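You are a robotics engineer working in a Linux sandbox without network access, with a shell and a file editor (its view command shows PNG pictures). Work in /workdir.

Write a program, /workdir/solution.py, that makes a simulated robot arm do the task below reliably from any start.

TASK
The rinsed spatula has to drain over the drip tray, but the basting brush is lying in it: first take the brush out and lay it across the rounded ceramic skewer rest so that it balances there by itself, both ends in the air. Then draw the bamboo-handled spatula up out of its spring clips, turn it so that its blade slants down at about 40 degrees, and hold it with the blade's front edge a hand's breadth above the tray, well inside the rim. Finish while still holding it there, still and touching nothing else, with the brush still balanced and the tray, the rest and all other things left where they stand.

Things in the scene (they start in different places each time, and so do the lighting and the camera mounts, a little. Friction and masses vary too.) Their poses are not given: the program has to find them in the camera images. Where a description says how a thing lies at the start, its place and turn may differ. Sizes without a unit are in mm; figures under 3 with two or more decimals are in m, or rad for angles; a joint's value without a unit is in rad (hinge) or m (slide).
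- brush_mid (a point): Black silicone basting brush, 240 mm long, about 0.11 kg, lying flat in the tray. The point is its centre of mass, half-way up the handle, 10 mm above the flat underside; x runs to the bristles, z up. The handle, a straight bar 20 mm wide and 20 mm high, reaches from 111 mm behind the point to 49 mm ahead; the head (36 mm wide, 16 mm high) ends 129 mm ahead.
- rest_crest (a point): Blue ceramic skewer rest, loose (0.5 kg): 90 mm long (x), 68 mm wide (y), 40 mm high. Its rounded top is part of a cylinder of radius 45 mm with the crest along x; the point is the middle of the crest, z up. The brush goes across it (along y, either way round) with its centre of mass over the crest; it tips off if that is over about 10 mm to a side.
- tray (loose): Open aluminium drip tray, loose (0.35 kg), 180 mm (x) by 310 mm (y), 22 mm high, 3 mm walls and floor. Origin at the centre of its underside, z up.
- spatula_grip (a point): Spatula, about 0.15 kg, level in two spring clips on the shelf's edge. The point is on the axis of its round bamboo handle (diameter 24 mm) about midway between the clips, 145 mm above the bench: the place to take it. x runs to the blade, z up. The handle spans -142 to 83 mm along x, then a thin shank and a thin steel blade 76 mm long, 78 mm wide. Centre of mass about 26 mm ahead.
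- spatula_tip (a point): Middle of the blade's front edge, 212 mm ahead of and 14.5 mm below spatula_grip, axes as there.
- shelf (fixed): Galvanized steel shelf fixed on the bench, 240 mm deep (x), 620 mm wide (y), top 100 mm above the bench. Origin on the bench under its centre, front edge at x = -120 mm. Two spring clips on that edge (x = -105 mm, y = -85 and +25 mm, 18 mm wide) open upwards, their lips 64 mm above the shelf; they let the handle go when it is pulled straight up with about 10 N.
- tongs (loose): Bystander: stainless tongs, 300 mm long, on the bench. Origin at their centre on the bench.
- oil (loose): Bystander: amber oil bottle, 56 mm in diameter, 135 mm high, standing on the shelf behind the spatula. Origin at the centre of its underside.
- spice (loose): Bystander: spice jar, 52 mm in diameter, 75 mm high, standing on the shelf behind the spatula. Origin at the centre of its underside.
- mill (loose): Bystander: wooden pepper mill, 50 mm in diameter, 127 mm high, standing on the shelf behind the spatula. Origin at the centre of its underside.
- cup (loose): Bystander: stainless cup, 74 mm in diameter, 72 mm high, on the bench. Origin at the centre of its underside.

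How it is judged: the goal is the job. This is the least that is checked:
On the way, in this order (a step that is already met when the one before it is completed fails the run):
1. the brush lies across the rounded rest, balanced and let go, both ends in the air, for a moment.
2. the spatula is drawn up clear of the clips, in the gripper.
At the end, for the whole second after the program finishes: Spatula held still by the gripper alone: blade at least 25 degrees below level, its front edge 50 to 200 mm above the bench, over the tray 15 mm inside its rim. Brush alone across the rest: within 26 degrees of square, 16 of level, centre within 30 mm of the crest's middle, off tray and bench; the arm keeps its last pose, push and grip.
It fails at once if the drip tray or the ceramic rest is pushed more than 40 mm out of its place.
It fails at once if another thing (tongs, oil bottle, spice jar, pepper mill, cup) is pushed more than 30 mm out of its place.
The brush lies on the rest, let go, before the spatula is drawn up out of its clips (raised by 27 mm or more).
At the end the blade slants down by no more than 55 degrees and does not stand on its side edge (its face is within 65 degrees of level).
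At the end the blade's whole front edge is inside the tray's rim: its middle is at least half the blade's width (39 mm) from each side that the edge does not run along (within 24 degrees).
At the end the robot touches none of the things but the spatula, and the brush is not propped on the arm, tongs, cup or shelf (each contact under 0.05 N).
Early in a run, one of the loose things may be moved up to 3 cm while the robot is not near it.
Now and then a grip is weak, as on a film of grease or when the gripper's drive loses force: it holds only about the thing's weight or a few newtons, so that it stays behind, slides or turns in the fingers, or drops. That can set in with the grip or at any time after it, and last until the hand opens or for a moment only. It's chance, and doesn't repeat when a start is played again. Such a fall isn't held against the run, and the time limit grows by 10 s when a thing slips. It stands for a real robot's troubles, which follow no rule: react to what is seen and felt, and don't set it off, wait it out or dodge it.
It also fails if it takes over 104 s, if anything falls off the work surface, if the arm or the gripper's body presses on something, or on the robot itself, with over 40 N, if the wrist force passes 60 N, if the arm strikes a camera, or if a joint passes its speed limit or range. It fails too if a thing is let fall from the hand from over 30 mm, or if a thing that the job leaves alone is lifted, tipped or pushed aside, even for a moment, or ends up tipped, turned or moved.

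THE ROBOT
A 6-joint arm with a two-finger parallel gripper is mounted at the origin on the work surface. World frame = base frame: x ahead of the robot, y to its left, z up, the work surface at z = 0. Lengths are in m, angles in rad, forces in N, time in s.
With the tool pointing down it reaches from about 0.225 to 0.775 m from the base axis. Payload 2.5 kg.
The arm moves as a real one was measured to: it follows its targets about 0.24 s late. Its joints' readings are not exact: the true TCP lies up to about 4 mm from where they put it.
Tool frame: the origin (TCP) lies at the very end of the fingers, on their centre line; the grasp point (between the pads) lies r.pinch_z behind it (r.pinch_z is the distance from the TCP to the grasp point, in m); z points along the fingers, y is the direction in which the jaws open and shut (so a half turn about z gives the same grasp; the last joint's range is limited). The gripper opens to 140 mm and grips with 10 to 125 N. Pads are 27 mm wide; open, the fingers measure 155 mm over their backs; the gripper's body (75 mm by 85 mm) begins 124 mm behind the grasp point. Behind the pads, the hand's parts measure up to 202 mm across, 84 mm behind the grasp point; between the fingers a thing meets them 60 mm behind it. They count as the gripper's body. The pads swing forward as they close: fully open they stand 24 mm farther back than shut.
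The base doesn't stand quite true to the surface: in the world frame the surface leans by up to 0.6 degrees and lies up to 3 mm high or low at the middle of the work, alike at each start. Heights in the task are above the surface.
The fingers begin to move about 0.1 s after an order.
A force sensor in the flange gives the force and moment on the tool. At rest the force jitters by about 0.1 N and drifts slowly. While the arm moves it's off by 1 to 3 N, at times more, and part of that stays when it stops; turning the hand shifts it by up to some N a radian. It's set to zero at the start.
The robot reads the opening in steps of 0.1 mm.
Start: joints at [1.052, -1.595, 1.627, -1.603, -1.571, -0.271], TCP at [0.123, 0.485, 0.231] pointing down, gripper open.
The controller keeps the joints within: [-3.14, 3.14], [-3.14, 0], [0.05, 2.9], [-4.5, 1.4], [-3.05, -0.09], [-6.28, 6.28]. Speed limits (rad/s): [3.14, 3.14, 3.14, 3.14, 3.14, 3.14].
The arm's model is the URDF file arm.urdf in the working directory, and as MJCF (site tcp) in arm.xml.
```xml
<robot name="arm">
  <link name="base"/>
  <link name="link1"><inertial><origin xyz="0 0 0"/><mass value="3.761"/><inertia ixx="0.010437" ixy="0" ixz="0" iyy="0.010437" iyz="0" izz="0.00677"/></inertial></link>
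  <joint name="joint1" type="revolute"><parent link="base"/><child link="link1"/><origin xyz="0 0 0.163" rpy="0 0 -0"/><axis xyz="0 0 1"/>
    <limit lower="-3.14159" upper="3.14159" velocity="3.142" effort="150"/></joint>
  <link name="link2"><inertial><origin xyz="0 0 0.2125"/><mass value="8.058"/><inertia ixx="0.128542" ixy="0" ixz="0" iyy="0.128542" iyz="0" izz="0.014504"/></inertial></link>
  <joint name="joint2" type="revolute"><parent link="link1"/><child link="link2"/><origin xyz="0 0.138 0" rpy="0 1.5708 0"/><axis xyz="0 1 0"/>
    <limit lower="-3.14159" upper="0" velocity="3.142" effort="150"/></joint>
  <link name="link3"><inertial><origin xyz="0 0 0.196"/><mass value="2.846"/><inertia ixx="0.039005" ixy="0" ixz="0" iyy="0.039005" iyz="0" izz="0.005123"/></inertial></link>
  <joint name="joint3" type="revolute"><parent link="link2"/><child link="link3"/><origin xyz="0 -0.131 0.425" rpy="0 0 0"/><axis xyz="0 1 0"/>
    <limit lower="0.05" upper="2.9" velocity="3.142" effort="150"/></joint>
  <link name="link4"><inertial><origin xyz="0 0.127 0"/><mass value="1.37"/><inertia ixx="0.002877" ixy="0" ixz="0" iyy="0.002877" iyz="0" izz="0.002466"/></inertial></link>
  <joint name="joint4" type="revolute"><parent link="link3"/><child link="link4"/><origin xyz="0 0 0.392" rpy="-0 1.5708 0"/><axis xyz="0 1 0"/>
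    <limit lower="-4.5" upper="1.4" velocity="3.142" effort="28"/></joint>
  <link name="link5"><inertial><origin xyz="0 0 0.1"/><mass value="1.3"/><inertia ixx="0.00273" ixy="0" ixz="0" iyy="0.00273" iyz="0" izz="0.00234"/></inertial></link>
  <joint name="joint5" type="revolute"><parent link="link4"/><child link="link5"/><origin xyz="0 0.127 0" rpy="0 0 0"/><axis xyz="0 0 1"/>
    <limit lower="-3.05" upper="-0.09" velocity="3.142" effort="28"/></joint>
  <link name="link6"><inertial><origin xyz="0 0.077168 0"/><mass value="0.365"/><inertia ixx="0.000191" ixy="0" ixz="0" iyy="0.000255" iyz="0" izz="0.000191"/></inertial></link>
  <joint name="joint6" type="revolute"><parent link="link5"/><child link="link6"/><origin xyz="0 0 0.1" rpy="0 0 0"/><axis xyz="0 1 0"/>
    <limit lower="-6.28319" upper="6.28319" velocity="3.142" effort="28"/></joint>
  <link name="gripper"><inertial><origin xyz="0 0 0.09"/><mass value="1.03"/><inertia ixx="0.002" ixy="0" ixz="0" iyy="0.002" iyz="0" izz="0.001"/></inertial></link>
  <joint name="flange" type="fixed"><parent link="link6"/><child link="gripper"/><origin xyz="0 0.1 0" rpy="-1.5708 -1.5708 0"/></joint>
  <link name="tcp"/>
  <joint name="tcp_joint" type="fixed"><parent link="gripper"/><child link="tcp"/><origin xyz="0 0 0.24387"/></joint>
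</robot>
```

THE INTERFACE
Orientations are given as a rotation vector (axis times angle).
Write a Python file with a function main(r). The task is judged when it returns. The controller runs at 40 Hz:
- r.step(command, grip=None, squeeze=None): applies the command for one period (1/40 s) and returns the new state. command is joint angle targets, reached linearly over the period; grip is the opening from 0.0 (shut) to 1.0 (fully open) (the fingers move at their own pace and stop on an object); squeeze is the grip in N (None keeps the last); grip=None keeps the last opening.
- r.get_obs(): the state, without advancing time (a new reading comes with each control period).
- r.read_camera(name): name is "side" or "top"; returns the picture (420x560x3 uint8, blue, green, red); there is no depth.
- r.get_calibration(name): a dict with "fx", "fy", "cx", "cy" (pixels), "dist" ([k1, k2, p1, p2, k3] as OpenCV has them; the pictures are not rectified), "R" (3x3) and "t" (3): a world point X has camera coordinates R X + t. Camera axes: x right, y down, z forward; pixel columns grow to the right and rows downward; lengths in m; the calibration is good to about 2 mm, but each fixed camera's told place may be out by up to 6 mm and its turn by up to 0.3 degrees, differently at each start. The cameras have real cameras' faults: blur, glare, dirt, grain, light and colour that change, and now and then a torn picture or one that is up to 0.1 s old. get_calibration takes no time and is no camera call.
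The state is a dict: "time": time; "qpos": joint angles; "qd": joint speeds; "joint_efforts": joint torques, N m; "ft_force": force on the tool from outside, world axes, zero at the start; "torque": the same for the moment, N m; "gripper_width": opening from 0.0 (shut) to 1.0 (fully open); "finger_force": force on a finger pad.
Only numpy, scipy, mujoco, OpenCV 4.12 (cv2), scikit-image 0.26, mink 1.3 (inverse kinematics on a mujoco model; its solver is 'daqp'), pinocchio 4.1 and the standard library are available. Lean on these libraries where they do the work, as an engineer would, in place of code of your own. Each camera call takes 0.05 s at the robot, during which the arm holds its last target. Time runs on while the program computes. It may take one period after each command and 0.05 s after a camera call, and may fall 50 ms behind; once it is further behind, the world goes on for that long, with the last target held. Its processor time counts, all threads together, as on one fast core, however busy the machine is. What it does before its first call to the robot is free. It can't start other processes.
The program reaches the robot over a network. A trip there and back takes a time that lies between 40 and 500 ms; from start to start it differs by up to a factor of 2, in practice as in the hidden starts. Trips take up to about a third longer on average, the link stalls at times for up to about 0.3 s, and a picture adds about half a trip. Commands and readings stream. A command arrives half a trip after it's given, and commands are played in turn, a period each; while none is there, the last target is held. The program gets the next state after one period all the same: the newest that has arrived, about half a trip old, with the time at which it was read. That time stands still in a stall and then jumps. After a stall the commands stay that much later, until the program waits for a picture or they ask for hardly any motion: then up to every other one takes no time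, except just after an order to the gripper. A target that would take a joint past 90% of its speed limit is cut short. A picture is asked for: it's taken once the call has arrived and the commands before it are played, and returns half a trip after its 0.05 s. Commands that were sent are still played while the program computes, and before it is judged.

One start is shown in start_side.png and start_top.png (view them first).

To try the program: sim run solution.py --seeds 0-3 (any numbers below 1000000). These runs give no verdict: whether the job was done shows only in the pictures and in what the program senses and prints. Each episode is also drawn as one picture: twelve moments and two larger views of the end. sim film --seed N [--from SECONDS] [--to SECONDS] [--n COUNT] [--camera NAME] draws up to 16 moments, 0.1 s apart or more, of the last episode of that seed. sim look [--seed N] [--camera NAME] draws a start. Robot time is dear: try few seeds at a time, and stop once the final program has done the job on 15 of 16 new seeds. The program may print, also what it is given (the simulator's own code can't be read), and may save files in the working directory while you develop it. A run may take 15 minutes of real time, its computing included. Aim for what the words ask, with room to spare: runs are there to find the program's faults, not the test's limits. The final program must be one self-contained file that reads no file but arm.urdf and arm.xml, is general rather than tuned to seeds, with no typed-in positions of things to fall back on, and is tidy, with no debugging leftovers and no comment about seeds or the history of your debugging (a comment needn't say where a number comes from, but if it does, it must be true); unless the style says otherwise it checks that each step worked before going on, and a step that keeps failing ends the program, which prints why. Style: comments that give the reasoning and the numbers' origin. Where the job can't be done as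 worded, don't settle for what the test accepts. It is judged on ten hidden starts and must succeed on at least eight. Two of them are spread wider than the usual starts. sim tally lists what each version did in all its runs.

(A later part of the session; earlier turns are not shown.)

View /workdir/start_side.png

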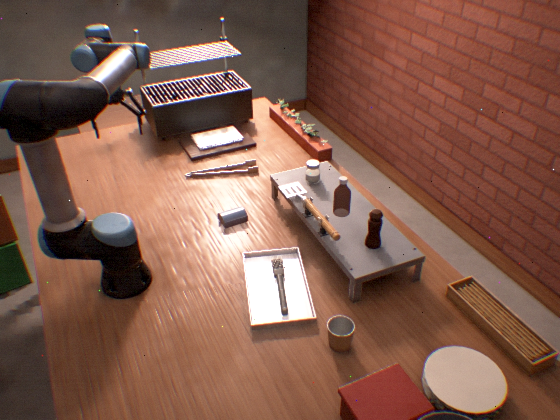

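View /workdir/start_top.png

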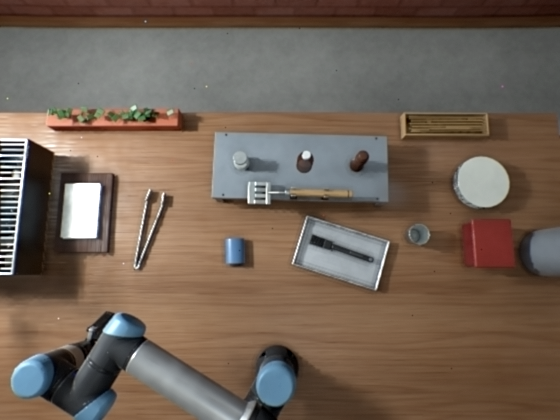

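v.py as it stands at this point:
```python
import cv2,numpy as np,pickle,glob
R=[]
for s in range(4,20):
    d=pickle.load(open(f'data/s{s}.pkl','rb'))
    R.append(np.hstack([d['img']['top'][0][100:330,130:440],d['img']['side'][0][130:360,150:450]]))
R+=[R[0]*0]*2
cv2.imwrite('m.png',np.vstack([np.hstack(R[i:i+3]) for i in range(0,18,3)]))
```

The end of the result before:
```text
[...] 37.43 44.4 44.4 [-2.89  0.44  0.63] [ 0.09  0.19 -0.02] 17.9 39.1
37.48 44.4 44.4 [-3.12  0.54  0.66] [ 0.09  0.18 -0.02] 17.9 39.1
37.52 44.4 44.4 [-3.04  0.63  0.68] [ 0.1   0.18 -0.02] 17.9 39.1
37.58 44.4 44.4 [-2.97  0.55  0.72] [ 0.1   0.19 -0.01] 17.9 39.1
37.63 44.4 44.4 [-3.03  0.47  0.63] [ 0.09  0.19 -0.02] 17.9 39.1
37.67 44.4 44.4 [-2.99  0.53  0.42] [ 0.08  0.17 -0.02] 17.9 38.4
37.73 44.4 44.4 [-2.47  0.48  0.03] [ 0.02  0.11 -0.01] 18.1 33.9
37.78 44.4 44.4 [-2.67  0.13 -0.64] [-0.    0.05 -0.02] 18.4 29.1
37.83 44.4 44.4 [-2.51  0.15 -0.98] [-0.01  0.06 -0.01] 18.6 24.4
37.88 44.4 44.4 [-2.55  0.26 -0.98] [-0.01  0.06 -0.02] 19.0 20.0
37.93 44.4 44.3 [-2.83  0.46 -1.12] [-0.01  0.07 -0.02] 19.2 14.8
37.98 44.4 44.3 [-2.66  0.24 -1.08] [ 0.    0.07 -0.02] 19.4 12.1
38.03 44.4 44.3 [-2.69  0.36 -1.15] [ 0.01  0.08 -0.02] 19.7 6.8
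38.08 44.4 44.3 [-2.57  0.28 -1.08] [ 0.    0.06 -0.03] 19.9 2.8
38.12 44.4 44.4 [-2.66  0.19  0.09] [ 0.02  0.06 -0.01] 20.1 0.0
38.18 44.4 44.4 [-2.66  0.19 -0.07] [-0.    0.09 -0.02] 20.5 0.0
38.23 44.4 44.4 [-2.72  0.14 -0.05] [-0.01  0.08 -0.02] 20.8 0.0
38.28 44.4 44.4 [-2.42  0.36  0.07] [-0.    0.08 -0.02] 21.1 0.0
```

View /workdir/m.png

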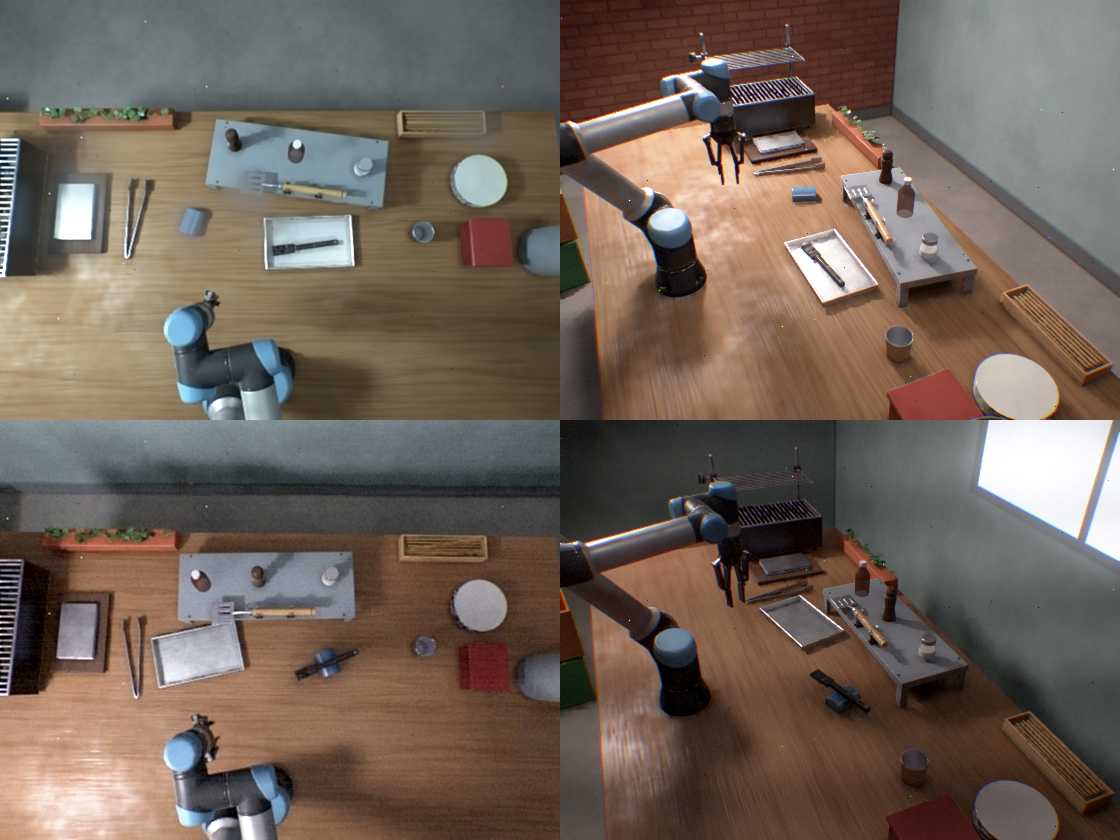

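```bash
cd /workdir; cat > solution.py <<'E'
"""Balance the basting brush on the skewer rest, then hold the spatula over the drip tray.

Things are found by fitting their outlines to the pictures. A pixel covers about 3.5 mm and the
cameras may be out by 10 mm, while the brush must be placed to a few mm. So the held brush and the
rest are measured in one and the same picture, where the errors of camera and arm cancel.

The job is one loop: stand back, look, and do the first step that is not yet done. A slip or a
drop thus needs no plan of its own: the thing is found where it lies and taken again.

Lengths are in m and angles in rad; only the shapes are written in mm, as the task gives them.
"""
import itertools
from dataclasses import dataclass

import cv2
import mink
import mujoco
import numpy as np
from scipy import fft
from scipy.spatial.transform import Rotation

cv2.setNumThreads(1)  # the time of all threads is charged, so more of them gain nothing


class GiveUp(Exception):
    """The job cannot go on."""


class Retry(Exception):
    """A step went wrong, but may be tried again after a fresh look."""


class WeakGrip(Retry):
    """The thing is still in the hand, but not held firmly."""


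# ---------------------------------------------------------------- poses, as 4x4 matrices

def pose(xyz=(0, 0, 0), yaw=0.0, pitch=0.0, roll=0.0):
    """A positive pitch points the x axis downwards."""
    T = np.eye(4)
    T[:3, :3] = Rotation.from_euler('ZYX', [yaw, pitch, roll]).as_matrix()
    T[:3, 3] = xyz
    return T


def nudge(d):
    """The pose given by a shift d[:3] and a rotation vector d[3:]."""
    T = np.eye(4)
    T[:3, :3] = Rotation.from_rotvec(d[3:]).as_matrix()
    T[:3, 3] = d[:3]
    return T


def apply(T, points):
    return np.asarray(points) @ T[:3, :3].T + T[:3, 3]


def relative(A, B):
    """Pose B in the frame of A."""
    return np.linalg.solve(A, B)


def distance(A, B):
    return np.linalg.norm(A[:3, 3] - B[:3, 3])


def yaw_of(T):
    return np.arctan2(T[1, 0], T[0, 0])


def pitch_of(T):
    return -np.arcsin(np.clip(T[2, 0], -1, 1))


def raised(T, dz):
    return pose((0, 0, dz)) @ T


def nearer_way(yaw, to):
    """The heading yaw or its opposite, whichever is nearer to the heading `to`."""
    return yaw if np.cos(yaw - to) >= 0 else yaw + np.pi


def span(low, high, step):
    return np.arange(low, high + step / 2, step)


# ---------------------------------------------------------------- the things

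def box(x, y, z):
    return np.array(list(itertools.product(x, y, z))) / 1000


def prism(x, section):
    return np.array([(end, *yz) for end in x for yz in section]) / 1000


def rod(x, radius):
    return prism(x, [(radius * np.sin(a), radius * np.cos(a)) for a in np.arange(12) * np.pi / 6])


@dataclass(frozen=True, eq=False)
class Thing:
    name: str
    cue: str          # the colour cue in which it stands out from what is around it
    parts: tuple      # corners of the convex parts that make up its outline
    height: float     # of its origin above the bench at the start
    outline_z: float  # height above its origin of the outline seen from the top
    symmetric: bool   # looks the same after a half turn


# Sizes are the task's, but for three that were read off averaged pictures: the brush's handle
# looks rounded, the tray's rim stands out by 3 mm, and the bamboo ends in a ferrule at x = 70 mm.
REST_SECTION = [(y, np.sqrt(45 ** 2 - y ** 2) - 45) for y in np.linspace(-34, 34, 7)]
REST = Thing('rest', 'blue', (prism((-45, 45), REST_SECTION + [(-34, -40), (34, -40)]),),
             0.040, -0.018, True)
BRUSH = Thing('brush', 'dark', (rod((-111, 49), 10.3), box((49, 129), (-18, 18), (-10, 6))),
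              0.013, 0.0, False)
TRAY = Thing('tray', 'metal', (box((-93, 93), (-158, 158), (22,)),), 0.0, 0.022, True)
SHELF = Thing('shelf', 'blue', (box((-120, 120), (-310, 310), (80, 100)),), 0.0, 0.100, True)
SPATULA = Thing('spatula', 'bamboo', (rod((-142, 70), 12),), 0.145, 0.0, False)

CLIPS = np.array([-0.105, -0.030, 0.145])    # the handle's axis midway between them, shelf frame
BLADE_TIP = np.array([0.212, 0.0, -0.0145])  # spatula frame
END_FOR_END = pose((-0.072, 0, 0), np.pi)    # turns the spatula about the middle of its bamboo


# ---------------------------------------------------------------- seeing

# The change per pixel at which an edge starts to count in each cue; grain stays below it.
EDGE_STEP = {'dark': 0.08, 'blue': 0.025, 'metal': 0.05, 'bamboo': 0.02}
WORK_AREA = (0.15, 1.0, -0.65, 0.65)  # x and y limits of the bench ahead of the robot
# How far a fit is expected to move a pose (shift, then turn): mainly within its own plane.
IN_PLANE = (0.03, 0.03, 0.001, 0.003, 0.003, 0.3)
CAMERA_ERROR = (0.0035,) * 3 + (0.003,) * 3  # spread of the task's +-6 mm and +-0.3 degrees


class Camera:
    def __init__(self, calibration):
        self.focal = np.array([calibration['fx'], calibration['fy']])
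        self.centre = np.array([calibration['cx'], calibration['cy']])
        self.dist = calibration['dist']
        self.T = np.eye(4)
        self.T[:3, :3], self.T[:3, 3] = calibration['R'], calibration['t']

    def pixels(self, p):
        """OpenCV's lens model, without the costly Jacobian that cv2.projectPoints adds."""
        x, y = p[..., 0] / p[..., 2], p[..., 1] / p[..., 2]
        k1, k2, p1, p2, k3 = self.dist
        s = x * x + y * y
        k = 1 + s * (k1 + s * (k2 + s * k3))
        u = x * k + 2 * p1 * x * y + p2 * (s + 2 * x * x)
        v = y * k + 2 * p2 * x * y + p1 * (s + 2 * y * y)
        return np.stack([u, v], -1) * self.focal + self.centre

    def project(self, points):
        return self.pixels(apply(self.T, points))

    def at_height(self, point, z):
        """The point at height z on the line of sight through the given one."""
        ray = point - np.linalg.inv(self.T)[:3, 3]
        return point + ray * (z - point[2]) / ray[2]


def sample(image, uv):
    uv = uv.astype(np.float32)
    return cv2.remap(image, uv[..., 0], uv[..., 1], cv2.INTER_LINEAR,
                     borderMode=cv2.BORDER_REPLICATE)


def plane(xs, ys, z):
    return np.stack(np.broadcast_arrays(xs[None, :], ys[:, None], z), -1)


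class View:
    """One picture, as colour cues. They are ratios, so that the exposure drops out."""

    def __init__(self, camera, picture):
        self.camera = camera
        picture = cv2.GaussianBlur(picture.astype(np.float32), (0, 0), 0.6)
        b, g, r = cv2.split(picture)
        grey = (b + g + r) / 3
        # Colour is more blurred than brightness. Divided by each pixel's own brightness it would
        # spill into shadows, so it is divided by that of the neighbourhood.
        level = cv2.blur(grey, (61, 61)) + 10
        dark = -np.log(grey + 15)
        blue = (b - r) / (2 * level)
        # Bamboo is yellower than the bench, whose hue is the median over the work area.
        bench = sample(picture, camera.project(plane(span(0.2, 0.6, 0.02), span(-0.6, 0.6, 0.02), 0)))
        wood_b, wood_g, wood_r = np.median(bench, (0, 1))
        hue = float(np.clip((wood_g - wood_b) / max(wood_r - wood_g, 1), 0.2, 1.5))
        bamboo = (g - b - hue * (r - g)) / level - 0.4 * blue
        self.cues = {'dark': dark, 'blue': blue, 'metal': blue - 0.3 * dark, 'bamboo': bamboo}


def search(view, thing, z, area=WORK_AREA, cell=0.004):
    """Match the thing's outline, level at height z, all over the area.

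    Returns (score, pose) for the best place at each heading, best first. A score of 1 means a
    clear edge of the right direction and sign all round.
    """
    def gradient(image):
        return (cv2.Sobel(image, -1, 1, 0) + 1j * cv2.Sobel(image, -1, 0, 1)) / 8

    xs, ys = span(*area[:2], cell), span(*area[2:], cell)
    seen = gradient(sample(view.cues[thing.cue],
                           view.camera.project(plane(xs, ys, z + thing.outline_z))))
    seen /= np.hypot(abs(seen), EDGE_STEP[thing.cue])
    radius = max(np.hypot(part[:, 0], part[:, 1]).max() for part in thing.parts)
    half = int(radius / cell) + 4
    size = [fft.next_fast_len(max(n + half, 2 * half + 1)) for n in seen.shape]
    spectrum = fft.fft2(seen, size)
    turn = np.pi / 2 if thing.symmetric else np.pi
    found = []
    for yaw in np.arange(-turn, turn, min(0.15, 2.5 * cell / radius)):
        mask = np.zeros((2 * half + 1,) * 2, np.uint8)
        for part in thing.parts:
            shrunk = part - np.sign(part - part.mean(0)) * cell / 2  # drawing adds half a cell
            corners = apply(pose(yaw=yaw), shrunk)[:, :2] / cell + half
            cv2.fillConvexPoly(mask, cv2.convexHull(np.int32(corners * 16)), 255, cv2.LINE_AA, 4)
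        template = gradient(mask.astype(np.float32))
        score = fft.ifft2(spectrum * fft.fft2(template / abs(template).sum(), size).conj()).real
        score = np.roll(score, (half, half), (0, 1))[:len(ys), :len(xs)]
        i, j = np.unravel_index(score.argmax(), score.shape)
        found.append((score[i, j], pose((xs[j], ys[i], z), yaw)))
    return sorted(found, key=lambda match: -match[0])


def around(T, reach):
    return T[0, 3] - reach, T[0, 3] + reach, T[1, 3] - reach, T[1, 3] + reach


def outline(view, thing, T):
    """Points of the thing's silhouette, in its own frame, and their outward image normals."""
    hulls = []
    for part in thing.parts:
        uv = view.camera.project(apply(T, part)).astype(np.float32)
        order = cv2.convexHull(uv, returnPoints=False)[:, 0]
        side = np.roll(uv[order], -1, 0) - uv[order]
        length = np.linalg.norm(side, axis=1) + 1e-9
        hulls.append((part[order], uv[order], side[:, ::-1] * (1, -1) / length[:, None], length))
    points, normals = [], []
    for corners, _, normal, length in hulls:
        ends = np.cumsum(length)
        along = np.arange(0.5, ends[-1], max(1.5, ends[-1] / 120))
        k = np.searchsorted(ends, along).clip(0, len(ends) - 1)
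        share = 1 - (ends[k] - along) / length[k]
        p = corners[k] + (np.roll(corners, -1, 0) - corners)[k] * share[:, None]
        beyond = view.camera.project(apply(T, p)) + normal[k]
        free = np.ones(len(p), bool)  # where two parts meet there is no edge to see
        for other, other_uv, other_normal, _ in hulls:
            if other is not corners:
                free &= ((beyond[:, None] - other_uv) * other_normal).sum(2).max(1) > 0.3
        points.append(p[free])
        normals.append(normal[k][free])
    return np.vstack(points), np.vstack(normals)


def agreement(view, thing, T, shifts=((0, 0, 0),)):
    """For each world shift of pose T and each outline point: how well an edge shows, -1 to 1."""
    points, normals = outline(view, thing, T)
    uv = view.camera.project(apply(T, points) + np.asarray(shifts)[:, None])
    cue = view.cues[thing.cue]
    across, along = (sample(cue, uv - d / 2) - sample(cue, uv + d / 2)
                     for d in (normals, normals[:, ::-1] * (1, -1)))
    return across / np.sqrt(across ** 2 + along ** 2 + EDGE_STEP[thing.cue] ** 2)


def best_of(views, thing, candidates):
    """Of the (pose, world shifts) candidates, the shifted pose that explains the most edge."""
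    best, best_score = None, -np.inf
    for T, shifts in candidates:
        # A sum, not a mean, or a foreshortened outline would match a piece of the true one as
        # well; the toll on each point keeps an outline from growing beyond the true one.
        score = sum((agreement(view, thing, T, shifts) - 0.2).sum(1) for view in views)
        if score.max() > best_score:
            best, best_score = pose(shifts[score.argmax()]) @ T, score.max()
    return best


def nearest_edges(view, thing, T, reach):
    """Outline points and normals, the offset in pixels to the edge near each, and its weight."""
    points, normals = outline(view, thing, T)
    steps = span(-reach - 1, reach + 1, 0.5)
    lines = view.camera.project(apply(T, points))[:, None] + steps[:, None] * normals[:, None]
    tangents = (normals[:, ::-1] * (1, -1))[:, None]
    profile = sum(sample(view.cues[thing.cue], lines + d * tangents) for d in (-0.5, 0.5)) / 2
    fall, steps = profile[:, :-2] - profile[:, 2:], steps[1:-1]
    k = (fall * np.exp(-0.5 * (steps / reach) ** 2))[:, 1:-1].argmax(1) + 1
    before, peak, after = (fall[np.arange(len(k)), k + d] for d in (-1, 0, 1))
    vertex = np.clip(0.5 * (after - before) / np.maximum(2 * peak - before - after, 1e-6), -1, 1)
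    power = np.maximum(peak, 0) ** 2
    return points, normals, steps[k] + 0.5 * vertex, power / (power + EDGE_STEP[thing.cue] ** 2)


def fit(views, poses, adjust_cameras=False, reaches=(3, 2, 2, 1.5, 1.5)):
    """Pull {thing: pose} onto the edges within `reaches` pixels, by robust least squares."""
    poses = dict(poses)
    spread = np.array(IN_PLANE * len(poses) + CAMERA_ERROR * (len(views) * adjust_cameras))
    moved = np.zeros(len(spread))
    tiny = 1e-5
    probes = np.array([nudge(d) for d in np.eye(6) * tiny])
    for reach in reaches:
        H, rhs = np.diag(spread ** -2), -moved / spread ** 2
        for (i, thing), (j, view) in itertools.product(enumerate(poses), enumerate(views)):
            points, normals, offset, weight = nearest_edges(view, thing, poses[thing], reach)
            M = view.camera.T @ poses[thing]
            trials, columns = [M, *(M @ probes)], np.arange(6) + 6 * i
            if adjust_cameras:
                trials += [*(probes @ M)]
                columns = np.r_[columns, np.arange(6) + 6 * (len(poses) + j)]
            uv = view.camera.pixels(np.array([apply(trial, points) for trial in trials]))
            J = ((uv[1:] - uv[0]) * normals).sum(2) / tiny
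            weight = weight / (1 + (offset / (0.4 * reach)) ** 2)
            H[np.ix_(columns, columns)] += (J * weight) @ J.T
            rhs[columns] += J @ (weight * offset)
        step = np.linalg.solve(H, rhs)
        moved += step
        nudges = [nudge(d) for d in step.reshape(-1, 6)]
        poses = {thing: T @ d for (thing, T), d in zip(poses.items(), nudges)}
        for view, d in zip(views, nudges[len(poses):]):
            view.camera.T = d @ view.camera.T
    return poses


def refine(view, thing, T):
    return fit([view], {thing: T})[thing]


class Scene:
    """Where the things were last seen."""

    FOUND = 0.4  # least search score; on recorded starts the things scored 0.5 to 0.95

    def __init__(self, r):
        self.r = r
        self.cameras = {name: Camera(r.get_calibration(name)) for name in ('top', 'side')}
        self.at = {}
        self.first_top = None

    def look(self, name):
        return View(self.cameras[name], self.r.read_camera(name))

    def accept(self, thing, view, matches):
        if not matches or matches[0][0] < self.FOUND:
            raise Retry(f'the {thing.name} is not to be seen')
        return refine(view, thing, matches[0][1])

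    def survey(self):
        """Find everything as it lies at the start, and make the two cameras agree."""
        top, side = self.look('top'), self.look('side')
        at = {SHELF: self.accept(SHELF, top, search(top, SHELF, 0, cell=0.008)),
              TRAY: self.accept(TRAY, top, search(top, TRAY, 0))}
        # The steel cup is about as big as the rest, and bluer than wood too, but less so.
        matches = search(top, REST, REST.height)
        at[REST] = self.accept(REST, top, matches)
        clips = at[SHELF] @ pose(CLIPS)
        matches = search(top, SPATULA, SPATULA.height, around(clips, 0.2))
        at[SPATULA] = self.accept(SPATULA, top, [m for m in matches if distance(m[1], clips) < 0.03])
        at = fit([top, side], at, adjust_cameras=True, reaches=(7, 5, 4, 3, 2, 2, 1.5, 1.5))
        at[BRUSH] = self.accept(BRUSH, top, search(top, BRUSH, BRUSH.height, around(at[TRAY], 0.18)))
        self.at, self.first_top = at, top

    def shift_world(self, shift):
        """Move all that is seen, now and later, to where the arm finds it."""
        for camera in self.cameras.values():
            camera.T = camera.T @ pose(-shift)
        self.at = {thing: pose(shift) @ T for thing, T in self.at.items()}

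    def follow(self, thing, top):
        """Notice if the thing was moved (by up to 3 cm, says the task; 4.5 cm are searched)."""
        old = self.at[thing]
        grid = span(-0.045, 0.045, 0.003)
        shifts = plane(grid, grid, 0).reshape(-1, 3)
        turned = [(old @ pose(yaw=yaw), shifts) for yaw in span(-0.24, 0.24, 0.06)]
        new = refine(top, thing, best_of([top], thing, turned))
        # The earlier, unobstructed measurement stands unless the new one is plainly better.
        score, old_score = (agreement(top, thing, T).mean() for T in (new, old))
        if score > max(old_score + 0.08, 0.3):
            self.at[thing] = new

    def tilt(self, thing, T, top, side, heights):
        """Add what the top camera cannot tell, height and pitch, from the side camera."""
        point = T[:3, 3]
        shifts = np.array([top.camera.at_height(point, z) - point for z in heights])
        candidates = [(pose(point, yaw_of(T), pitch), shifts) for pitch in span(-0.42, 0.42, 0.02)]
        return refine(top, thing, best_of([top, side], thing, candidates))

    def find(self, thing, top, side):
        """Find the brush or the spatula wherever it has come to lie."""
        last = self.at[thing]
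        ranked = []
        for z in {0.025, max(thing.height, 0.025)}:
            for score, T in search(top, thing, z, around(last, 0.36)):
                # An outline that was there from the start, as the tongs' is, is something else,
                # unless the thing itself was there.
                old = agreement(self.first_top, thing, T).mean()
                ranked.append((score - 0.5 * max(old, 0) * (not self.at_home(thing, T)), T))
        T = self.accept(thing, top, sorted(ranked, key=lambda match: -match[0]))
        if thing is SPATULA:
            T = self.blade_first(T, top)
        on_shelf = self.obstacle_height(top.camera.at_height(T[:3, 3], 0.12)) >= 0.1
        heights = span(0.112, 0.18, 0.003) if on_shelf else span(0.010, 0.064, 0.003)
        self.at[thing] = self.tilt(thing, T, top, side, heights)

    def at_home(self, thing, T):
        """Whether T is about where the brush or the spatula lies at the start."""
        if thing is BRUSH:
            return np.all(abs(relative(self.at[TRAY], T)[:2, 3]) < 0.06)
        return distance(T, self.at[SHELF] @ pose(CLIPS)) < 0.03

    def blade_first(self, T, top):
        """The bare handle looks alike both ways round: the blade is where the picture changed."""
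        def change(way):
            blade = apply(way, plane(span(0.14, 0.21, 0.004), span(-0.035, 0.035, 0.004), -0.01))
            uv = top.camera.project(blade)
            dark, blue = (sample(top.cues[cue] - self.first_top.cues[cue], uv)
                          for cue in ('dark', 'blue'))
            return self.at_home(SPATULA, way), np.median(abs(dark) + 2 * abs(blue))

        return max(T, T @ END_FOR_END, key=change)

    def brush_is_balanced(self, top, side):
        """Whether the brush lies across the middle of the rest, about level."""
        rest = self.at[REST]
        ideal = self.across_rest(self.at[BRUSH])
        shifts = plane(span(-0.1, 0.1, 0.002), span(-0.03, 0.03, 0.002), 0).reshape(-1, 3)
        turned = [(ideal @ pose(yaw=yaw), shifts @ ideal[:3, :3].T) for yaw in span(-0.2, 0.2, 0.05)]
        T = refine(top, BRUSH, best_of([top], BRUSH, turned))
        T = self.tilt(BRUSH, T, top, side, [ideal[2, 3]])
        along, across = abs(relative(rest, T)[:2, 3])
        # An end meets the bench at a pitch of about 17 degrees; 11 leave room. By then the centre
        # of mass has rolled 45 mm * sin(11 degrees) = 9 mm off the crest.
        if (agreement(top, BRUSH, T).mean() < 0.3 or along > 0.022 or across > 0.010
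                or abs(pitch_of(T)) > np.radians(11)):
            return False
        self.at[BRUSH] = T
        return True

    def across_rest(self, brush):
        """The balanced brush's pose, the way round that is nearer to the given pose."""
        rest = self.at[REST]
        return pose((*rest[:2, 3], REST.height + 0.010),
                    nearer_way(yaw_of(rest) + np.pi / 2, yaw_of(brush)))

    def obstacle_height(self, point):
        """The top of the shelf, the rest, the tray's rim or the bench under a point."""
        def within(thing, x, y):
            return np.all(abs(relative(self.at[thing], np.r_[point, 1])[:2]) < (x, y))

        if within(SHELF, 0.120, 0.310):
            return 0.100
        if within(REST, 0.048, 0.037):
            return REST.height
        return 0.022 if within(TRAY, 0.095, 0.160) and not within(TRAY, 0.083, 0.148) else 0.0


# ---------------------------------------------------------------- moving

PERIOD = 1 / 40
STROKE = 0.140
DOWN = pose(roll=np.pi)  # the tool pointing down, its jaws shutting across the x axis


class Arm:
    """Straight-line moves of the TCP, touching, and gripping with a watch on the grip."""

    def __init__(self, r):
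        model = mujoco.MjModel.from_xml_path('arm.xml')
        self.commanded, self.measured = mink.Configuration(model), mink.Configuration(model)
        self.task = mink.FrameTask('tcp', 'site', position_cost=1.0, orientation_cost=0.3)
        self.limits = [mink.ConfigurationLimit(model)]
        self.r = r
        self.state = r.get_obs()
        self.commanded.update(self.state['qpos'])
        self.target = self.actual()
        self.squeeze = None      # the grip in N while something is held
        self.need_firm = False   # whether a lasting loss of grip force interrupts a move
        self.weak_for = 0.0

    def actual(self):
        self.measured.update(self.state['qpos'])
        return self.measured.get_transform_frame_to_world('tcp', 'site').as_matrix()

    def width(self):
        return self.state['gripper_width'] * STROKE

    def aim(self, T):
        start = self.commanded.q
        self.task.set_target(mink.SE3.from_matrix(T))
        for _ in range(20):
            if abs(self.task.compute_error(self.commanded)).max() < 1e-5:
                self.target = T
                return
            change = mink.solve_ik(self.commanded, [self.task], 1.0, 'daqp', 1e-8, limits=self.limits)
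            self.commanded.integrate_inplace(change, 1.0)
        self.commanded.update(start)
        raise GiveUp(f'the arm cannot reach {T[:3, 3].round(3)}')

    def step(self, opening=None, squeeze=None):
        grip = None if opening is None else opening / STROKE
        self.state = self.r.step(self.commanded.q, grip=grip, squeeze=squeeze)
        if self.squeeze is None:
            return
        if self.width() < 0.010:  # half the thinner handle
            self.squeeze = None
            raise Retry('it slipped out of the fingers')
        weak = self.state['finger_force'] < self.squeeze / 4
        self.weak_for = self.weak_for + PERIOD if weak else 0.0
        if self.need_firm and self.weak_for > 0.5:
            raise WeakGrip('the grip lost its force')

    def wait(self, seconds):
        """Stand still; returns the mean force on the tool."""
        forces = []
        for _ in range(round(seconds / PERIOD)):
            self.step()
            forces.append(self.state['ft_force'])
        return np.mean(forces, 0)

    def settle(self):
        """Wait until the arm, which runs about half a second behind, has arrived."""
        self.wait(0.3)
        for _ in range(40):
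            if distance(self.actual(), self.target) < 0.002 and abs(self.state['qd']).max() < 0.01:
                return
            self.step()

    def move(self, T, speed=0.35):
        """A minimum-jerk move at a mean of at most `speed` m/s and 1 rad/s."""
        start = self.target
        change = relative(start, T)
        shift, turn = change[:3, 3], Rotation.from_matrix(change[:3, :3]).as_rotvec()
        count = int((0.3 + max(np.linalg.norm(shift) / speed, np.linalg.norm(turn))) / PERIOD)
        for s in np.arange(1, count + 1) / count:
            self.aim(start @ nudge(np.r_[shift, turn] * s ** 3 * (10 - 15 * s + 6 * s * s)))
            self.step()

    def feel_down(self, z, force=3.0):
        """Lower the TCP to height z, or until it meets something. Returns whether it did.

        A contact was measured to give about 11 N per mm, and news of it comes late. So the target
        never leads the measured height by over 2.5 mm, which bounds the force at any delay.
        """
        self.settle()
        free = self.wait(0.15)[2]
        for _ in range(round(15 / PERIOD)):
            height = self.actual()[2, 3]
            if self.state['ft_force'][2] - free > force:
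                self.aim(raised(self.target, height - self.target[2, 3]))
                return True
            if height < z + 0.001:
                break
            lower = max(z, height - 0.0025, self.target[2, 3] - 0.01 * PERIOD)
            self.aim(raised(self.target, lower - self.target[2, 3]))
            self.step()
        return False

    def shut(self, squeeze):
        """Close at 40 mm/s, so that a thing is pushed to the middle and not knocked there."""
        for opening in np.arange(self.width(), 0.016, -0.04 * PERIOD):
            self.step(opening, squeeze)
        self.step(0.0, squeeze)
        self.wait(0.6)

    def grip(self, squeeze):
        """Take a handle (20 or 24 mm thick); a grip that stays feeble is made anew."""
        for _ in range(3):
            self.shut(squeeze)
            if self.state['finger_force'] < squeeze / 2:
                self.wait(0.4)  # the reading may be held up by a stall of the link
            if not 0.014 < self.width() < 0.030:
                raise Retry('the fingers did not shut on the handle')
            if self.state['finger_force'] >= squeeze / 2:
                self.squeeze, self.weak_for = squeeze, 0.0
                return
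            self.release(0.040)
        raise Retry('the grip stays weak')

    def release(self, opening):
        """Ease off at 6 mm/s first: let go at once, the stressed pads set the brush rocking."""
        self.squeeze, self.need_firm = None, False
        if self.state['finger_force'] > 0.5:
            for width in self.width() + np.arange(0, 0.0045, 0.006 * PERIOD):
                self.step(width)
        self.step(opening)
        self.wait(0.5)


# ---------------------------------------------------------------- the job

TRAVEL_Z = 0.21  # TCP height that clears the clips' lips (164 mm) and all on the bench
PARK = pose((0.21, 0.19, TRAVEL_Z), np.pi / 2) @ DOWN  # by the base, out of both cameras' way
OPENING = 0.052  # about 15 mm to spare on each side of a handle, and still a narrow hand
SLANT = np.radians(40)
TIP_HEIGHT = 0.110  # a hand's breadth, about 90 mm, above the tray's 22 mm rim
TRIES = 4


def rolled_back(T, angle):
    """T rolled about its own x axis so that what is above it leans towards the robot's base."""
    return T @ pose(roll=np.copysign(angle, T[:2, 1] @ T[:2, 3]))


def out_of_sight(T):
    """T rolled so that a hand above it hides nothing along its x axis from the top camera."""
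    for angle in np.radians([30, 25, 20, 15, 10, 0]):
        rolled = rolled_back(T, angle)
        # The wrist, 344 mm up the tool, stays well outside the arm's least reach of 225 mm.
        if np.linalg.norm(apply(rolled, (0, 0, 0.344))[:2]) > 0.27:
            break
    return rolled


class Job:
    def __init__(self, r):
        self.arm = Arm(r)
        self.scene = Scene(r)
        self.hand = None  # the TCP's pose in the frame of the thing that is being taken or held

    def held(self):
        """Where the arm has the held thing."""
        return self.arm.target @ np.linalg.inv(self.hand)

    def bring(self, T, speed=0.2):
        """Move the held thing to pose T."""
        self.arm.move(T @ self.hand, speed)

    def travel(self, T):
        """Go straight up, then across to above the TCP pose T."""
        arm = self.arm
        if arm.target[2, 3] < TRAVEL_Z - 0.005:
            arm.move(raised(arm.target, TRAVEL_Z - arm.target[2, 3]), 0.25)
        over = raised(T, TRAVEL_Z - T[2, 3])
        if not np.allclose(over, arm.target, atol=1e-3):
            arm.move(over)

    def plan_grasp(self, T, places, depth):
        """Choose the first place along the handle with room for the fingers; returns the opening.

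        The fingertips are to end `depth` below the handle's axis.
        """
        def blocked(choice):
            place, opening = choice
            across = (opening / 2 + span(0, 0.010, 0.005)) * [[-1], [1]]
            tips = apply(T, plane(place + span(-0.014, 0.014, 0.007), across.ravel(), -0.002))
            return sum(self.scene.obstacle_height(p) > p[2] for p in tips.reshape(-1, 3))

        place, opening = min(itertools.product(places, (OPENING, 0.036)), key=blocked)
        flip = nearer_way(0, yaw_of(self.arm.target) - yaw_of(T))
        self.hand = pose((place, 0, -depth), flip) @ DOWN
        return opening

    def take_from_above(self, T, squeeze):
        """Feel the way down past a handle that lies at pose T, and grip it."""
        arm, goal = self.arm, T @ self.hand
        depth = -self.hand[2, 3]
        arm.move(raised(goal, depth + 0.016), 0.2)  # the fingertips just above the handle
        if arm.feel_down(goal[2, 3]):
            if arm.target[2, 3] > goal[2, 3] + depth + 0.002:
                raise Retry('the fingers met something before they were round the handle')
            arm.move(raised(arm.target, 0.004))  # the pads swing forward as they shut
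        arm.grip(squeeze)

    def take_brush(self):
        arm, scene = self.arm, self.scene
        # At the centre of mass if there is room, and 5 mm short of the underside, so that the
        # fingers touch neither the tray now nor the rest later.
        opening = self.plan_grasp(scene.at[BRUSH], (0, -0.02, 0.02, -0.04, -0.06), 0.005)
        arm.step(opening)
        # A last look from close by: once the robot is near, nobody moves the brush any more.
        lookout = out_of_sight(raised(scene.at[BRUSH], 0.08)) @ self.hand
        self.travel(lookout)
        arm.move(lookout)
        arm.settle()
        top = scene.look('top')
        scene.follow(BRUSH, top)
        brush = scene.at[BRUSH]
        # The spatula's blade juts out to x = -144 mm of the shelf, about 120 mm above the brush.
        # Half the hand and a margin take 75 mm; where there is less, the hand leans away.
        room = -0.144 - relative(scene.at[SHELF], brush)[0, 3]
        brush = rolled_back(brush, np.clip((0.075 - room) / 0.120, 0, 0.3))
        self.take_from_above(brush, 40)
        self.bring(raised(brush, max(0.075 - brush[2, 3], 0.025)), 0.1)

    def lay_brush(self):
        arm, scene = self.arm, self.scene
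        hover = 0.025  # carried this little above the rest, a dropped brush does not go far
        goal = scene.across_rest(self.held())
        self.bring(out_of_sight(raised(goal, hover)))
        arm.settle()
        top, side = scene.look('top'), scene.look('side')
        scene.follow(REST, top)

        # The brush may have slid or turned in the fingers, and camera and arm disagree a little.
        believed = self.held()
        shifts = plane(span(-0.04, 0.04, 0.002), span(-0.016, 0.016, 0.002), 0).reshape(-1, 3)
        shifts = shifts @ goal[:3, :3].T
        turned = [(believed @ pose(pitch=pitch), shifts) for pitch in span(-0.48, 0.48, 0.04)]
        seen = best_of([top, side], BRUSH, turned)
        turn = pitch_of(relative(believed, seen))
        if abs(turn) < 0.1:  # no more than the doubt of this measurement
            seen, turn = seen @ pose(pitch=-turn), 0.0
        seen = refine(top, BRUSH, seen)
        if agreement(top, BRUSH, seen).mean() > 0.25:
            along, across = (seen - believed)[:3, 3] @ goal[:3, :2]
            self.hand = relative(pose((along, 0, 0), pitch=turn), self.hand)
            scene.shift_world(-across * goal[:3, 1])  # the jaws centre it: this is camera error
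        else:
            print('The held brush is hard to see; going by where it was gripped.')

        goal = scene.across_rest(goal)
        # A brush that has sunk to the very fingertips hangs 15 mm lower than planned.
        self.bring(raised(goal, 0.013))
        if not arm.feel_down((goal @ self.hand)[2, 3] - 0.015, force=2.0):
            raise Retry('the brush did not meet the rest')
        arm.wait(0.6)
        scene.at[BRUSH] = goal
        arm.release(0.044)

    def balance_brush(self):
        self.take_brush()
        self.lay_brush()

    def draw_spatula(self):
        """Take the spatula between its clips and pull it straight up."""
        arm, scene = self.arm, self.scene
        seen, clips = scene.at[SPATULA], scene.at[SHELF] @ pose(CLIPS)
        spatula = pose((*seen[:2, 3], SPATULA.height), yaw_of(seen))
        # Towards the centre of mass, so that its weight twists the grip less, but with 15 mm
        # between pad and clip: half the clips' gap, 46 mm, less half a pad, 13.5 mm, less 15 mm.
        place = relative(spatula, clips)[0, 3] + 0.0175
        arm.step(self.plan_grasp(spatula, [place], arm.r.pinch_z))
        self.travel(spatula @ self.hand)
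        self.bring(spatula, 0.08)
        arm.settle()
        # The clips do not let the handle move to the middle of the jaws, so the hand must: it
        # shuts lightly and gives way to the side force, at about 6 N per mm, before it squeezes.
        free = arm.wait(0.15)
        arm.shut(15)
        jaw_axis = arm.target[:3, 1]
        for _ in range(5):
            push = (arm.wait(0.15) - free) @ jaw_axis
            if abs(push) < 4:
                break
            arm.move(pose(jaw_axis * np.clip(push / 6000, -0.004, 0.004)) @ arm.target)
            arm.wait(0.6)
        arm.grip(60)
        self.bring(raised(self.held(), 0.060), 0.05)  # the fingertips, too, must clear the lips

    def pick_up_spatula(self):
        """Take the spatula from where it fell or was put down, near its centre of mass."""
        spatula = self.scene.at[SPATULA]
        self.arm.step(self.plan_grasp(spatula, (0.022, 0.0, 0.045, -0.025, -0.05), 0.011))
        self.travel(spatula @ self.hand)
        self.take_from_above(spatula, 60)
        self.bring(raised(self.held(), max(TRAVEL_Z - spatula[2, 3], 0.05)), 0.12)

    def along_tray(self):
        """The middle of the tray's underside, x along its length the way the spatula points."""
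        tray = self.scene.at[TRAY]
        return pose((*tray[:2, 3], 0), nearer_way(yaw_of(tray) + np.pi / 2, yaw_of(self.held())))

    def sight_spatula(self):
        """Look how the spatula sits in the fingers. Returns whether it has turned or slid."""
        views = [self.scene.look('top'), self.scene.look('side')]
        believed = self.held()
        pivot = pose((self.hand[0, 3], 0, 0))

        def candidate(turn, slide):
            T = believed @ pivot @ pose(pitch=turn) @ np.linalg.inv(pivot)
            error = span(-0.006, 0.006, 0.003)  # of camera and arm
            shifts = np.array(list(itertools.product(span(-slide, slide, 0.006), error, error)))
            return T, shifts @ T[:3, :3].T

        kept = best_of(views, SPATULA, [candidate(turn, 0.012) for turn in span(-0.05, 0.05, 0.05)])
        moved = best_of(views, SPATULA, [candidate(turn, 0.06) for turn in span(-0.6, 0.8, 0.05)])
        kept_score, moved_score = (np.mean([agreement(view, SPATULA, T).mean() for view in views])
                                   for T in (kept, moved))
        if moved_score < max(kept_score + 0.08, 0.25):
            if kept_score < 0.15:
                print('The held spatula is hard to see; going by where it was gripped.')
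            return False
        self.hand = relative(moved, self.arm.target)
        return True

    def hold_spatula(self):
        """Slant the spatula over the middle of the tray, and see that it stays so."""
        arm, tray = self.arm, self.along_tray()
        goal = tray @ pose((0, 0, TIP_HEIGHT), pitch=SLANT) @ pose(-BLADE_TIP)
        # Level until it is off the shelf, which the blade would otherwise dip into.
        self.bring(tray @ pose((-0.1, 0, self.held()[2, 3])))
        arm.need_firm = True
        for _ in range(3):
            self.bring(goal, 0.1)
            arm.settle()
            arm.wait(0.5)
            if not self.sight_spatula():
                arm.wait(0.6)
                return
        raise WeakGrip('it keeps moving in the fingers')

    def drain_spatula(self):
        spatula = self.scene.at[SPATULA]
        if self.scene.at_home(SPATULA, spatula) and abs(pitch_of(spatula)) < 0.09:
            self.draw_spatula()
        else:
            self.pick_up_spatula()
        self.hold_spatula()

    def put_down(self, thing):
        """Lower what is still held until it is borne, so that letting go is no fall."""
        arm = self.arm
        arm.need_firm = False
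        if thing is SPATULA:
            arm.settle()
            self.sight_spatula()
            # Blade on the tray's floor and handle on its rim, it lies 30 mm up at 3.4 degrees.
            # Turned far in the fingers, it is levelled by the tray, as the hand may lean only so much.
            lying = self.along_tray() @ pose((-0.09, 0, 0.042), pitch=0.06)
            lean = np.arctan2(-self.hand[0, 2], -self.hand[2, 2])
            self.bring(lying @ pose(pitch=np.clip(lean, -0.7, 0.7) - lean), 0.15)
        arm.feel_down(0.005, force=5.0)
        arm.wait(0.4)

    def attempt(self, thing, action):
        """Try a step. If it fails, the hand ends up empty and the thing's last place is noted."""
        try:
            action()
            return True
        except Retry as why:
            print(f'{self.arm.state["time"]:.0f} s, {thing.name}: {why}.')
        try:
            if self.arm.squeeze is not None:
                self.put_down(thing)
        except Retry as why:
            print(f'While the {thing.name} was being put down, {why}.')
        self.scene.at[thing] = self.arm.actual() @ np.linalg.inv(self.hand)
        self.arm.release(0.040)
        return False

    def review(self, spatula_touched):
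        """Stand back and look. Returns the thing that is to be dealt with next."""
        scene = self.scene
        self.travel(PARK)
        self.arm.wait(0.2)
        top, side = scene.look('top'), scene.look('side')
        scene.follow(REST, top)
        scene.follow(TRAY, top)
        if not scene.brush_is_balanced(top, side):
            print('The brush is not balanced on the rest.')
            scene.find(BRUSH, top, side)
            return BRUSH
        if spatula_touched:
            scene.find(SPATULA, top, side)
        return SPATULA

    def run(self):
        keep_looking(self.scene.survey)
        actions = {BRUSH: self.balance_brush, SPATULA: self.drain_spatula}
        tries = {BRUSH: 0, SPATULA: 0}
        thing = BRUSH
        while tries[thing] < TRIES:
            tries[thing] += 1
            if self.attempt(thing, actions[thing]) and thing is SPATULA:
                return
            thing = keep_looking(lambda: self.review(tries[SPATULA] > 0))
        raise GiveUp(f'{TRIES} tries with the {thing.name} have failed')


def keep_looking(look):
    """A picture may be torn or dazzled, so a look that finds nothing is repeated."""
    for _ in range(TRIES):
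        try:
            return look()
        except Retry as why:
            reason = str(why)
    raise GiveUp(reason)


def main(r):
    try:
        Job(r).run()
        print('Done: the brush is balanced and the spatula is held over the tray.')
    except GiveUp as why:
        print(f'Stopped: {why}.')
E
cat > rec.py <<'E'

# ---- development recorder (not part of the solution)
import pickle as _pk, os as _os, json as _js
class _Rec:
    def __init__(s,r):
        s.r=r; s.pinch_z=r.pinch_z; s.log=[]; s.pics=[]; s.fault=_FAULT; s.n=0; s.was=False; s.t0=None; s.on=False
    def get_obs(s): return s.r.get_obs()
    def get_calibration(s,n): return s.r.get_calibration(n)
    def step(s,q,grip=None,squeeze=None):
        h=s.job.arm.squeeze is not None
        t=s.log[-1]['time'] if s.log else 0
        if h and not s.was: s.n+=1; s.t0=t
        s.was=h
        if s.fault and h and s.n==s.fault[0] and t-s.t0>s.fault[1]:
            s.k=getattr(s,'k',0)+1
            if s.fault[2]=='open':
                if s.k==1: grip=s.fault[3]/140
                if s.k==s.fault[4]: grip=0.0
        o=s.r.step(q,grip=grip,squeeze=squeeze); s.log.append(dict(o,T=s.job.arm.target))
        if s.fault and h and s.n==s.fault[0] and t-s.t0>s.fault[1] and s.fault[2]=='weak': o=dict(o,finger_force=2.0)
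        return o
    def read_camera(s,n):
        import sys
        p=s.r.read_camera(n); j=s.job
        s.pics.append(dict(cam=n,pic=p,t=s.r.get_obs()['time'],who=s.who,T=j.arm.target,hand=j.hand,camT=j.scene.cameras[n].T.copy(),at={k.name:v for k,v in j.scene.at.items()}))
        return p
def main(r):
    rec=_Rec(r); job=rec.job=Job(rec); rec.who='survey'
    def wrap(o,n):
        f=getattr(o,n)
        def g(*a):
            rec.who=n; print('[%.0f %s]'%(job.arm.state['time'],n),end=' '); return f(*a)
        setattr(o,n,g)
    for n in('take_brush','lay_brush','review','draw_spatula','pick_up_spatula','sight_spatula','put_down'): wrap(job,n)
    try: job.run(); print('DONE')
    except GiveUp as e: print('STOP',e)
    finally: _pk.dump(dict(log=rec.log,pics=rec.pics,cal={n:r.get_calibration(n) for n in('top','side')},at={k.name:v for k,v in job.scene.at.items()}),open(_OUT,'wb'))
E
cat > go.sh <<'E'
#!/bin/bash
# go.sh seed [fault] [tag]
n=$1$3; (cat solution.py; echo "_FAULT=${2:-None}; _OUT='data/r$n.pkl'"; cat rec.py) > dev_$n.py; sim run dev_$n.py --seeds $1 | grep -v -e printed -e '^1 run' | sed 's/(forces smoothed.*limit)//'; rm dev_$n.py
E
chmod +x go.sh
cat > t3.py <<'E'
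from solution import *
import pickle,time
f=lambda T:np.r_[T[:3,3]*1000,np.degrees([yaw_of(T),pitch_of(T)])].round(1)
np.set_printoptions(precision=2,suppress=True,linewidth=200)
class R:
    def __init__(s,d):s.d=d
    def get_calibration(s,n):return s.d['cal'][n]
    def read_camera(s,n):return s.d['img'][n][1]
for s in range(20):
    sc=Scene(R(pickle.load(open(f'data/s{s}.pkl','rb'))));t=time.time();sc.survey();t=time.time()-t
    V=[sc.look('top'),sc.look('side')]
    m=search(V[0],REST,.04);alt=[x[0] for x in m if distance(x[1],m[0][1])>.06]+[0]
    print(s,round(t,2),f(relative(sc.at[SHELF],sc.at[SPATULA])),f(sc.at[BRUSH]),np.array([m[0][0],alt[0]]),np.array([agreement(v,k,T).mean() for v in V for k,T in sc.at.items()]))
E
python3 t3.py
```

```text
0 0.32 [-103.7  -33.6  145.    89.6   -0.2] [ 422.8 -121.8   12.9   97.8   -0. ] [0.83 0.74] [0.81 0.8  0.8  0.74 0.94 0.59 0.94 0.95 0.9  0.86]
1 0.33 [-103.8  -30.   145.1   89.3    0.1] [ 437.1 -208.5   12.9   85.6   -0. ] [0.93 0.  ] [0.77 0.86 0.91 0.6  0.9  0.64 0.94 0.89 0.9  0.69]
2 0.3 [-105.   -27.   145.2   89.6    0.1] [ 406.3 -236.5   12.9   84.6   -0. ] [0.9  0.71] [0.82 0.9  0.88 0.7  0.94 0.77 0.94 0.87 0.9  0.85]
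3 0.3 [-104.7  -24.8  145.2   89.3    0. ] [ 483.3 -203.8   12.9   85.5    0. ] [0.86 0.69] [0.77 0.9  0.85 0.74 0.93 0.66 0.93 0.9  0.78 0.8 ]
4 0.28 [-102.3  -30.8  145.2   89.1    0.1] [ 466.6 -237.3   12.9   82.7    0. ] [0.89 0.72] [0.81 0.89 0.88 0.62 0.94 0.51 0.87 0.86 0.82 0.8 ]
5 0.3 [-103.6  -26.4  144.6   89.8    0.1] [419.6 241.6  13.   87.4   0. ] [0.92 0.  ] [0.72 0.86 0.9  0.91 0.86 0.51 0.92 0.9  0.52 0.8 ]
6 0.32 [-103.7  -25.   145.    89.7    0. ] [490.9 287.1  12.9  95.6   0. ] [0.92 0.  ] [0.81 0.83 0.9  0.92 0.9  0.84 0.94 0.95 0.84 0.74]
7 0.3 [-104.5  -26.6  145.2   89.6    0.1] [ 405.8 -218.7   12.9   92.    -0. ] [0.92 0.  ] [0.83 0.88 0.9  0.86 0.93 0.79 0.92 0.91 0.87 0.83]
8 0.29 [-103.9  -27.2  145.1   89.6    0. ] [428.  200.9  12.9  90.3   0. ] [0.94 0.77] [0.84 0.87 0.92 0.81 0.9  0.74 0.9  0.92 0.83 0.85]
9 0.29 [-103.1  -27.8  145.1   88.8    0. ] [495.1 229.1  12.9  81.8   0. ] [0.86 0.64] [0.74 0.78 0.87 0.84 0.89 0.63 0.84 0.84 0.75 0.65]
10 0.28 [-103.7  -31.7  145.6   89.9    0.1] [ 450.7 -169.7   12.9   89.1    0. ] [0.91 0.72] [0.83 0.89 0.89 0.91 0.93 0.66 0.93 0.89 0.84 0.84]
11 0.3 [-103.   -21.2  145.    88.6    0. ] [457.3 249.6  12.9  83.8   0. ] [0.82 0.61] [0.68 0.49 0.82 0.68 0.77 0.58 0.66 0.84 0.84 0.07]
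12 0.31 [-103.8  -31.4  144.7   90.3    0.1] [ 411.  -121.1   12.9   86.1   -0. ] [0.93 0.69] [0.79 0.91 0.92 0.88 0.93 0.54 0.95 0.91 0.66 0.83]
13 0.28 [-105.1  -56.8  145.9  -89.8   -0.1] [ 430.4 -150.1   12.9   88.6    0. ] [0.91 0.  ] [0.69 0.9  0.91 0.68 0.93 0.66 0.92 0.92 0.72 0.7 ]
14 0.3 [-103.1  -19.7  144.8   88.8    0. ] [488.7 223.6  12.9  83.7   0. ] [0.9  0.68] [0.77 0.86 0.9  0.77 0.91 0.7  0.93 0.92 0.66 0.81]
15 0.31 [-102.3  -26.8  145.1   89.1    0.1] [515.7 160.1  12.9  76.2   0. ] [0.93 0.  ] [0.73 0.73 0.91 0.7  0.92 0.65 0.82 0.89 0.68 0.87]
16 0.29 [-103.8  -26.5  145.2   90.1    0.1] [ 430.  -147.1   13.   109.     0. ] [0.91 0.7 ] [0.71 0.85 0.9  0.89 0.9  0.67 0.91 0.87 0.85 0.82]
17 0.32 [-103.6  -30.3  145.3   89.7   -0. ] [493.9 145.5  12.9  80.2   0. ] [0.93 0.  ] [0.83 0.89 0.91 0.72 0.93 0.79 0.95 0.94 0.84 0.86]
18 0.3 [-103.9  -26.8  145.1   89.6    0.1] [460.3 249.1  12.9 103.4   0. ] [0.91 0.7 ] [0.73 0.85 0.9  0.84 0.86 0.58 0.9  0.76 0.25 0.73]
19 0.29 [-103.5  -26.7  144.9   89.5    0. ] [439.4 234.2  12.9  90.8   0. ] [0.92 0.68] [0.82 0.89 0.9  0.9  0.92 0.72 0.91 0.9  0.9  0.71]
```

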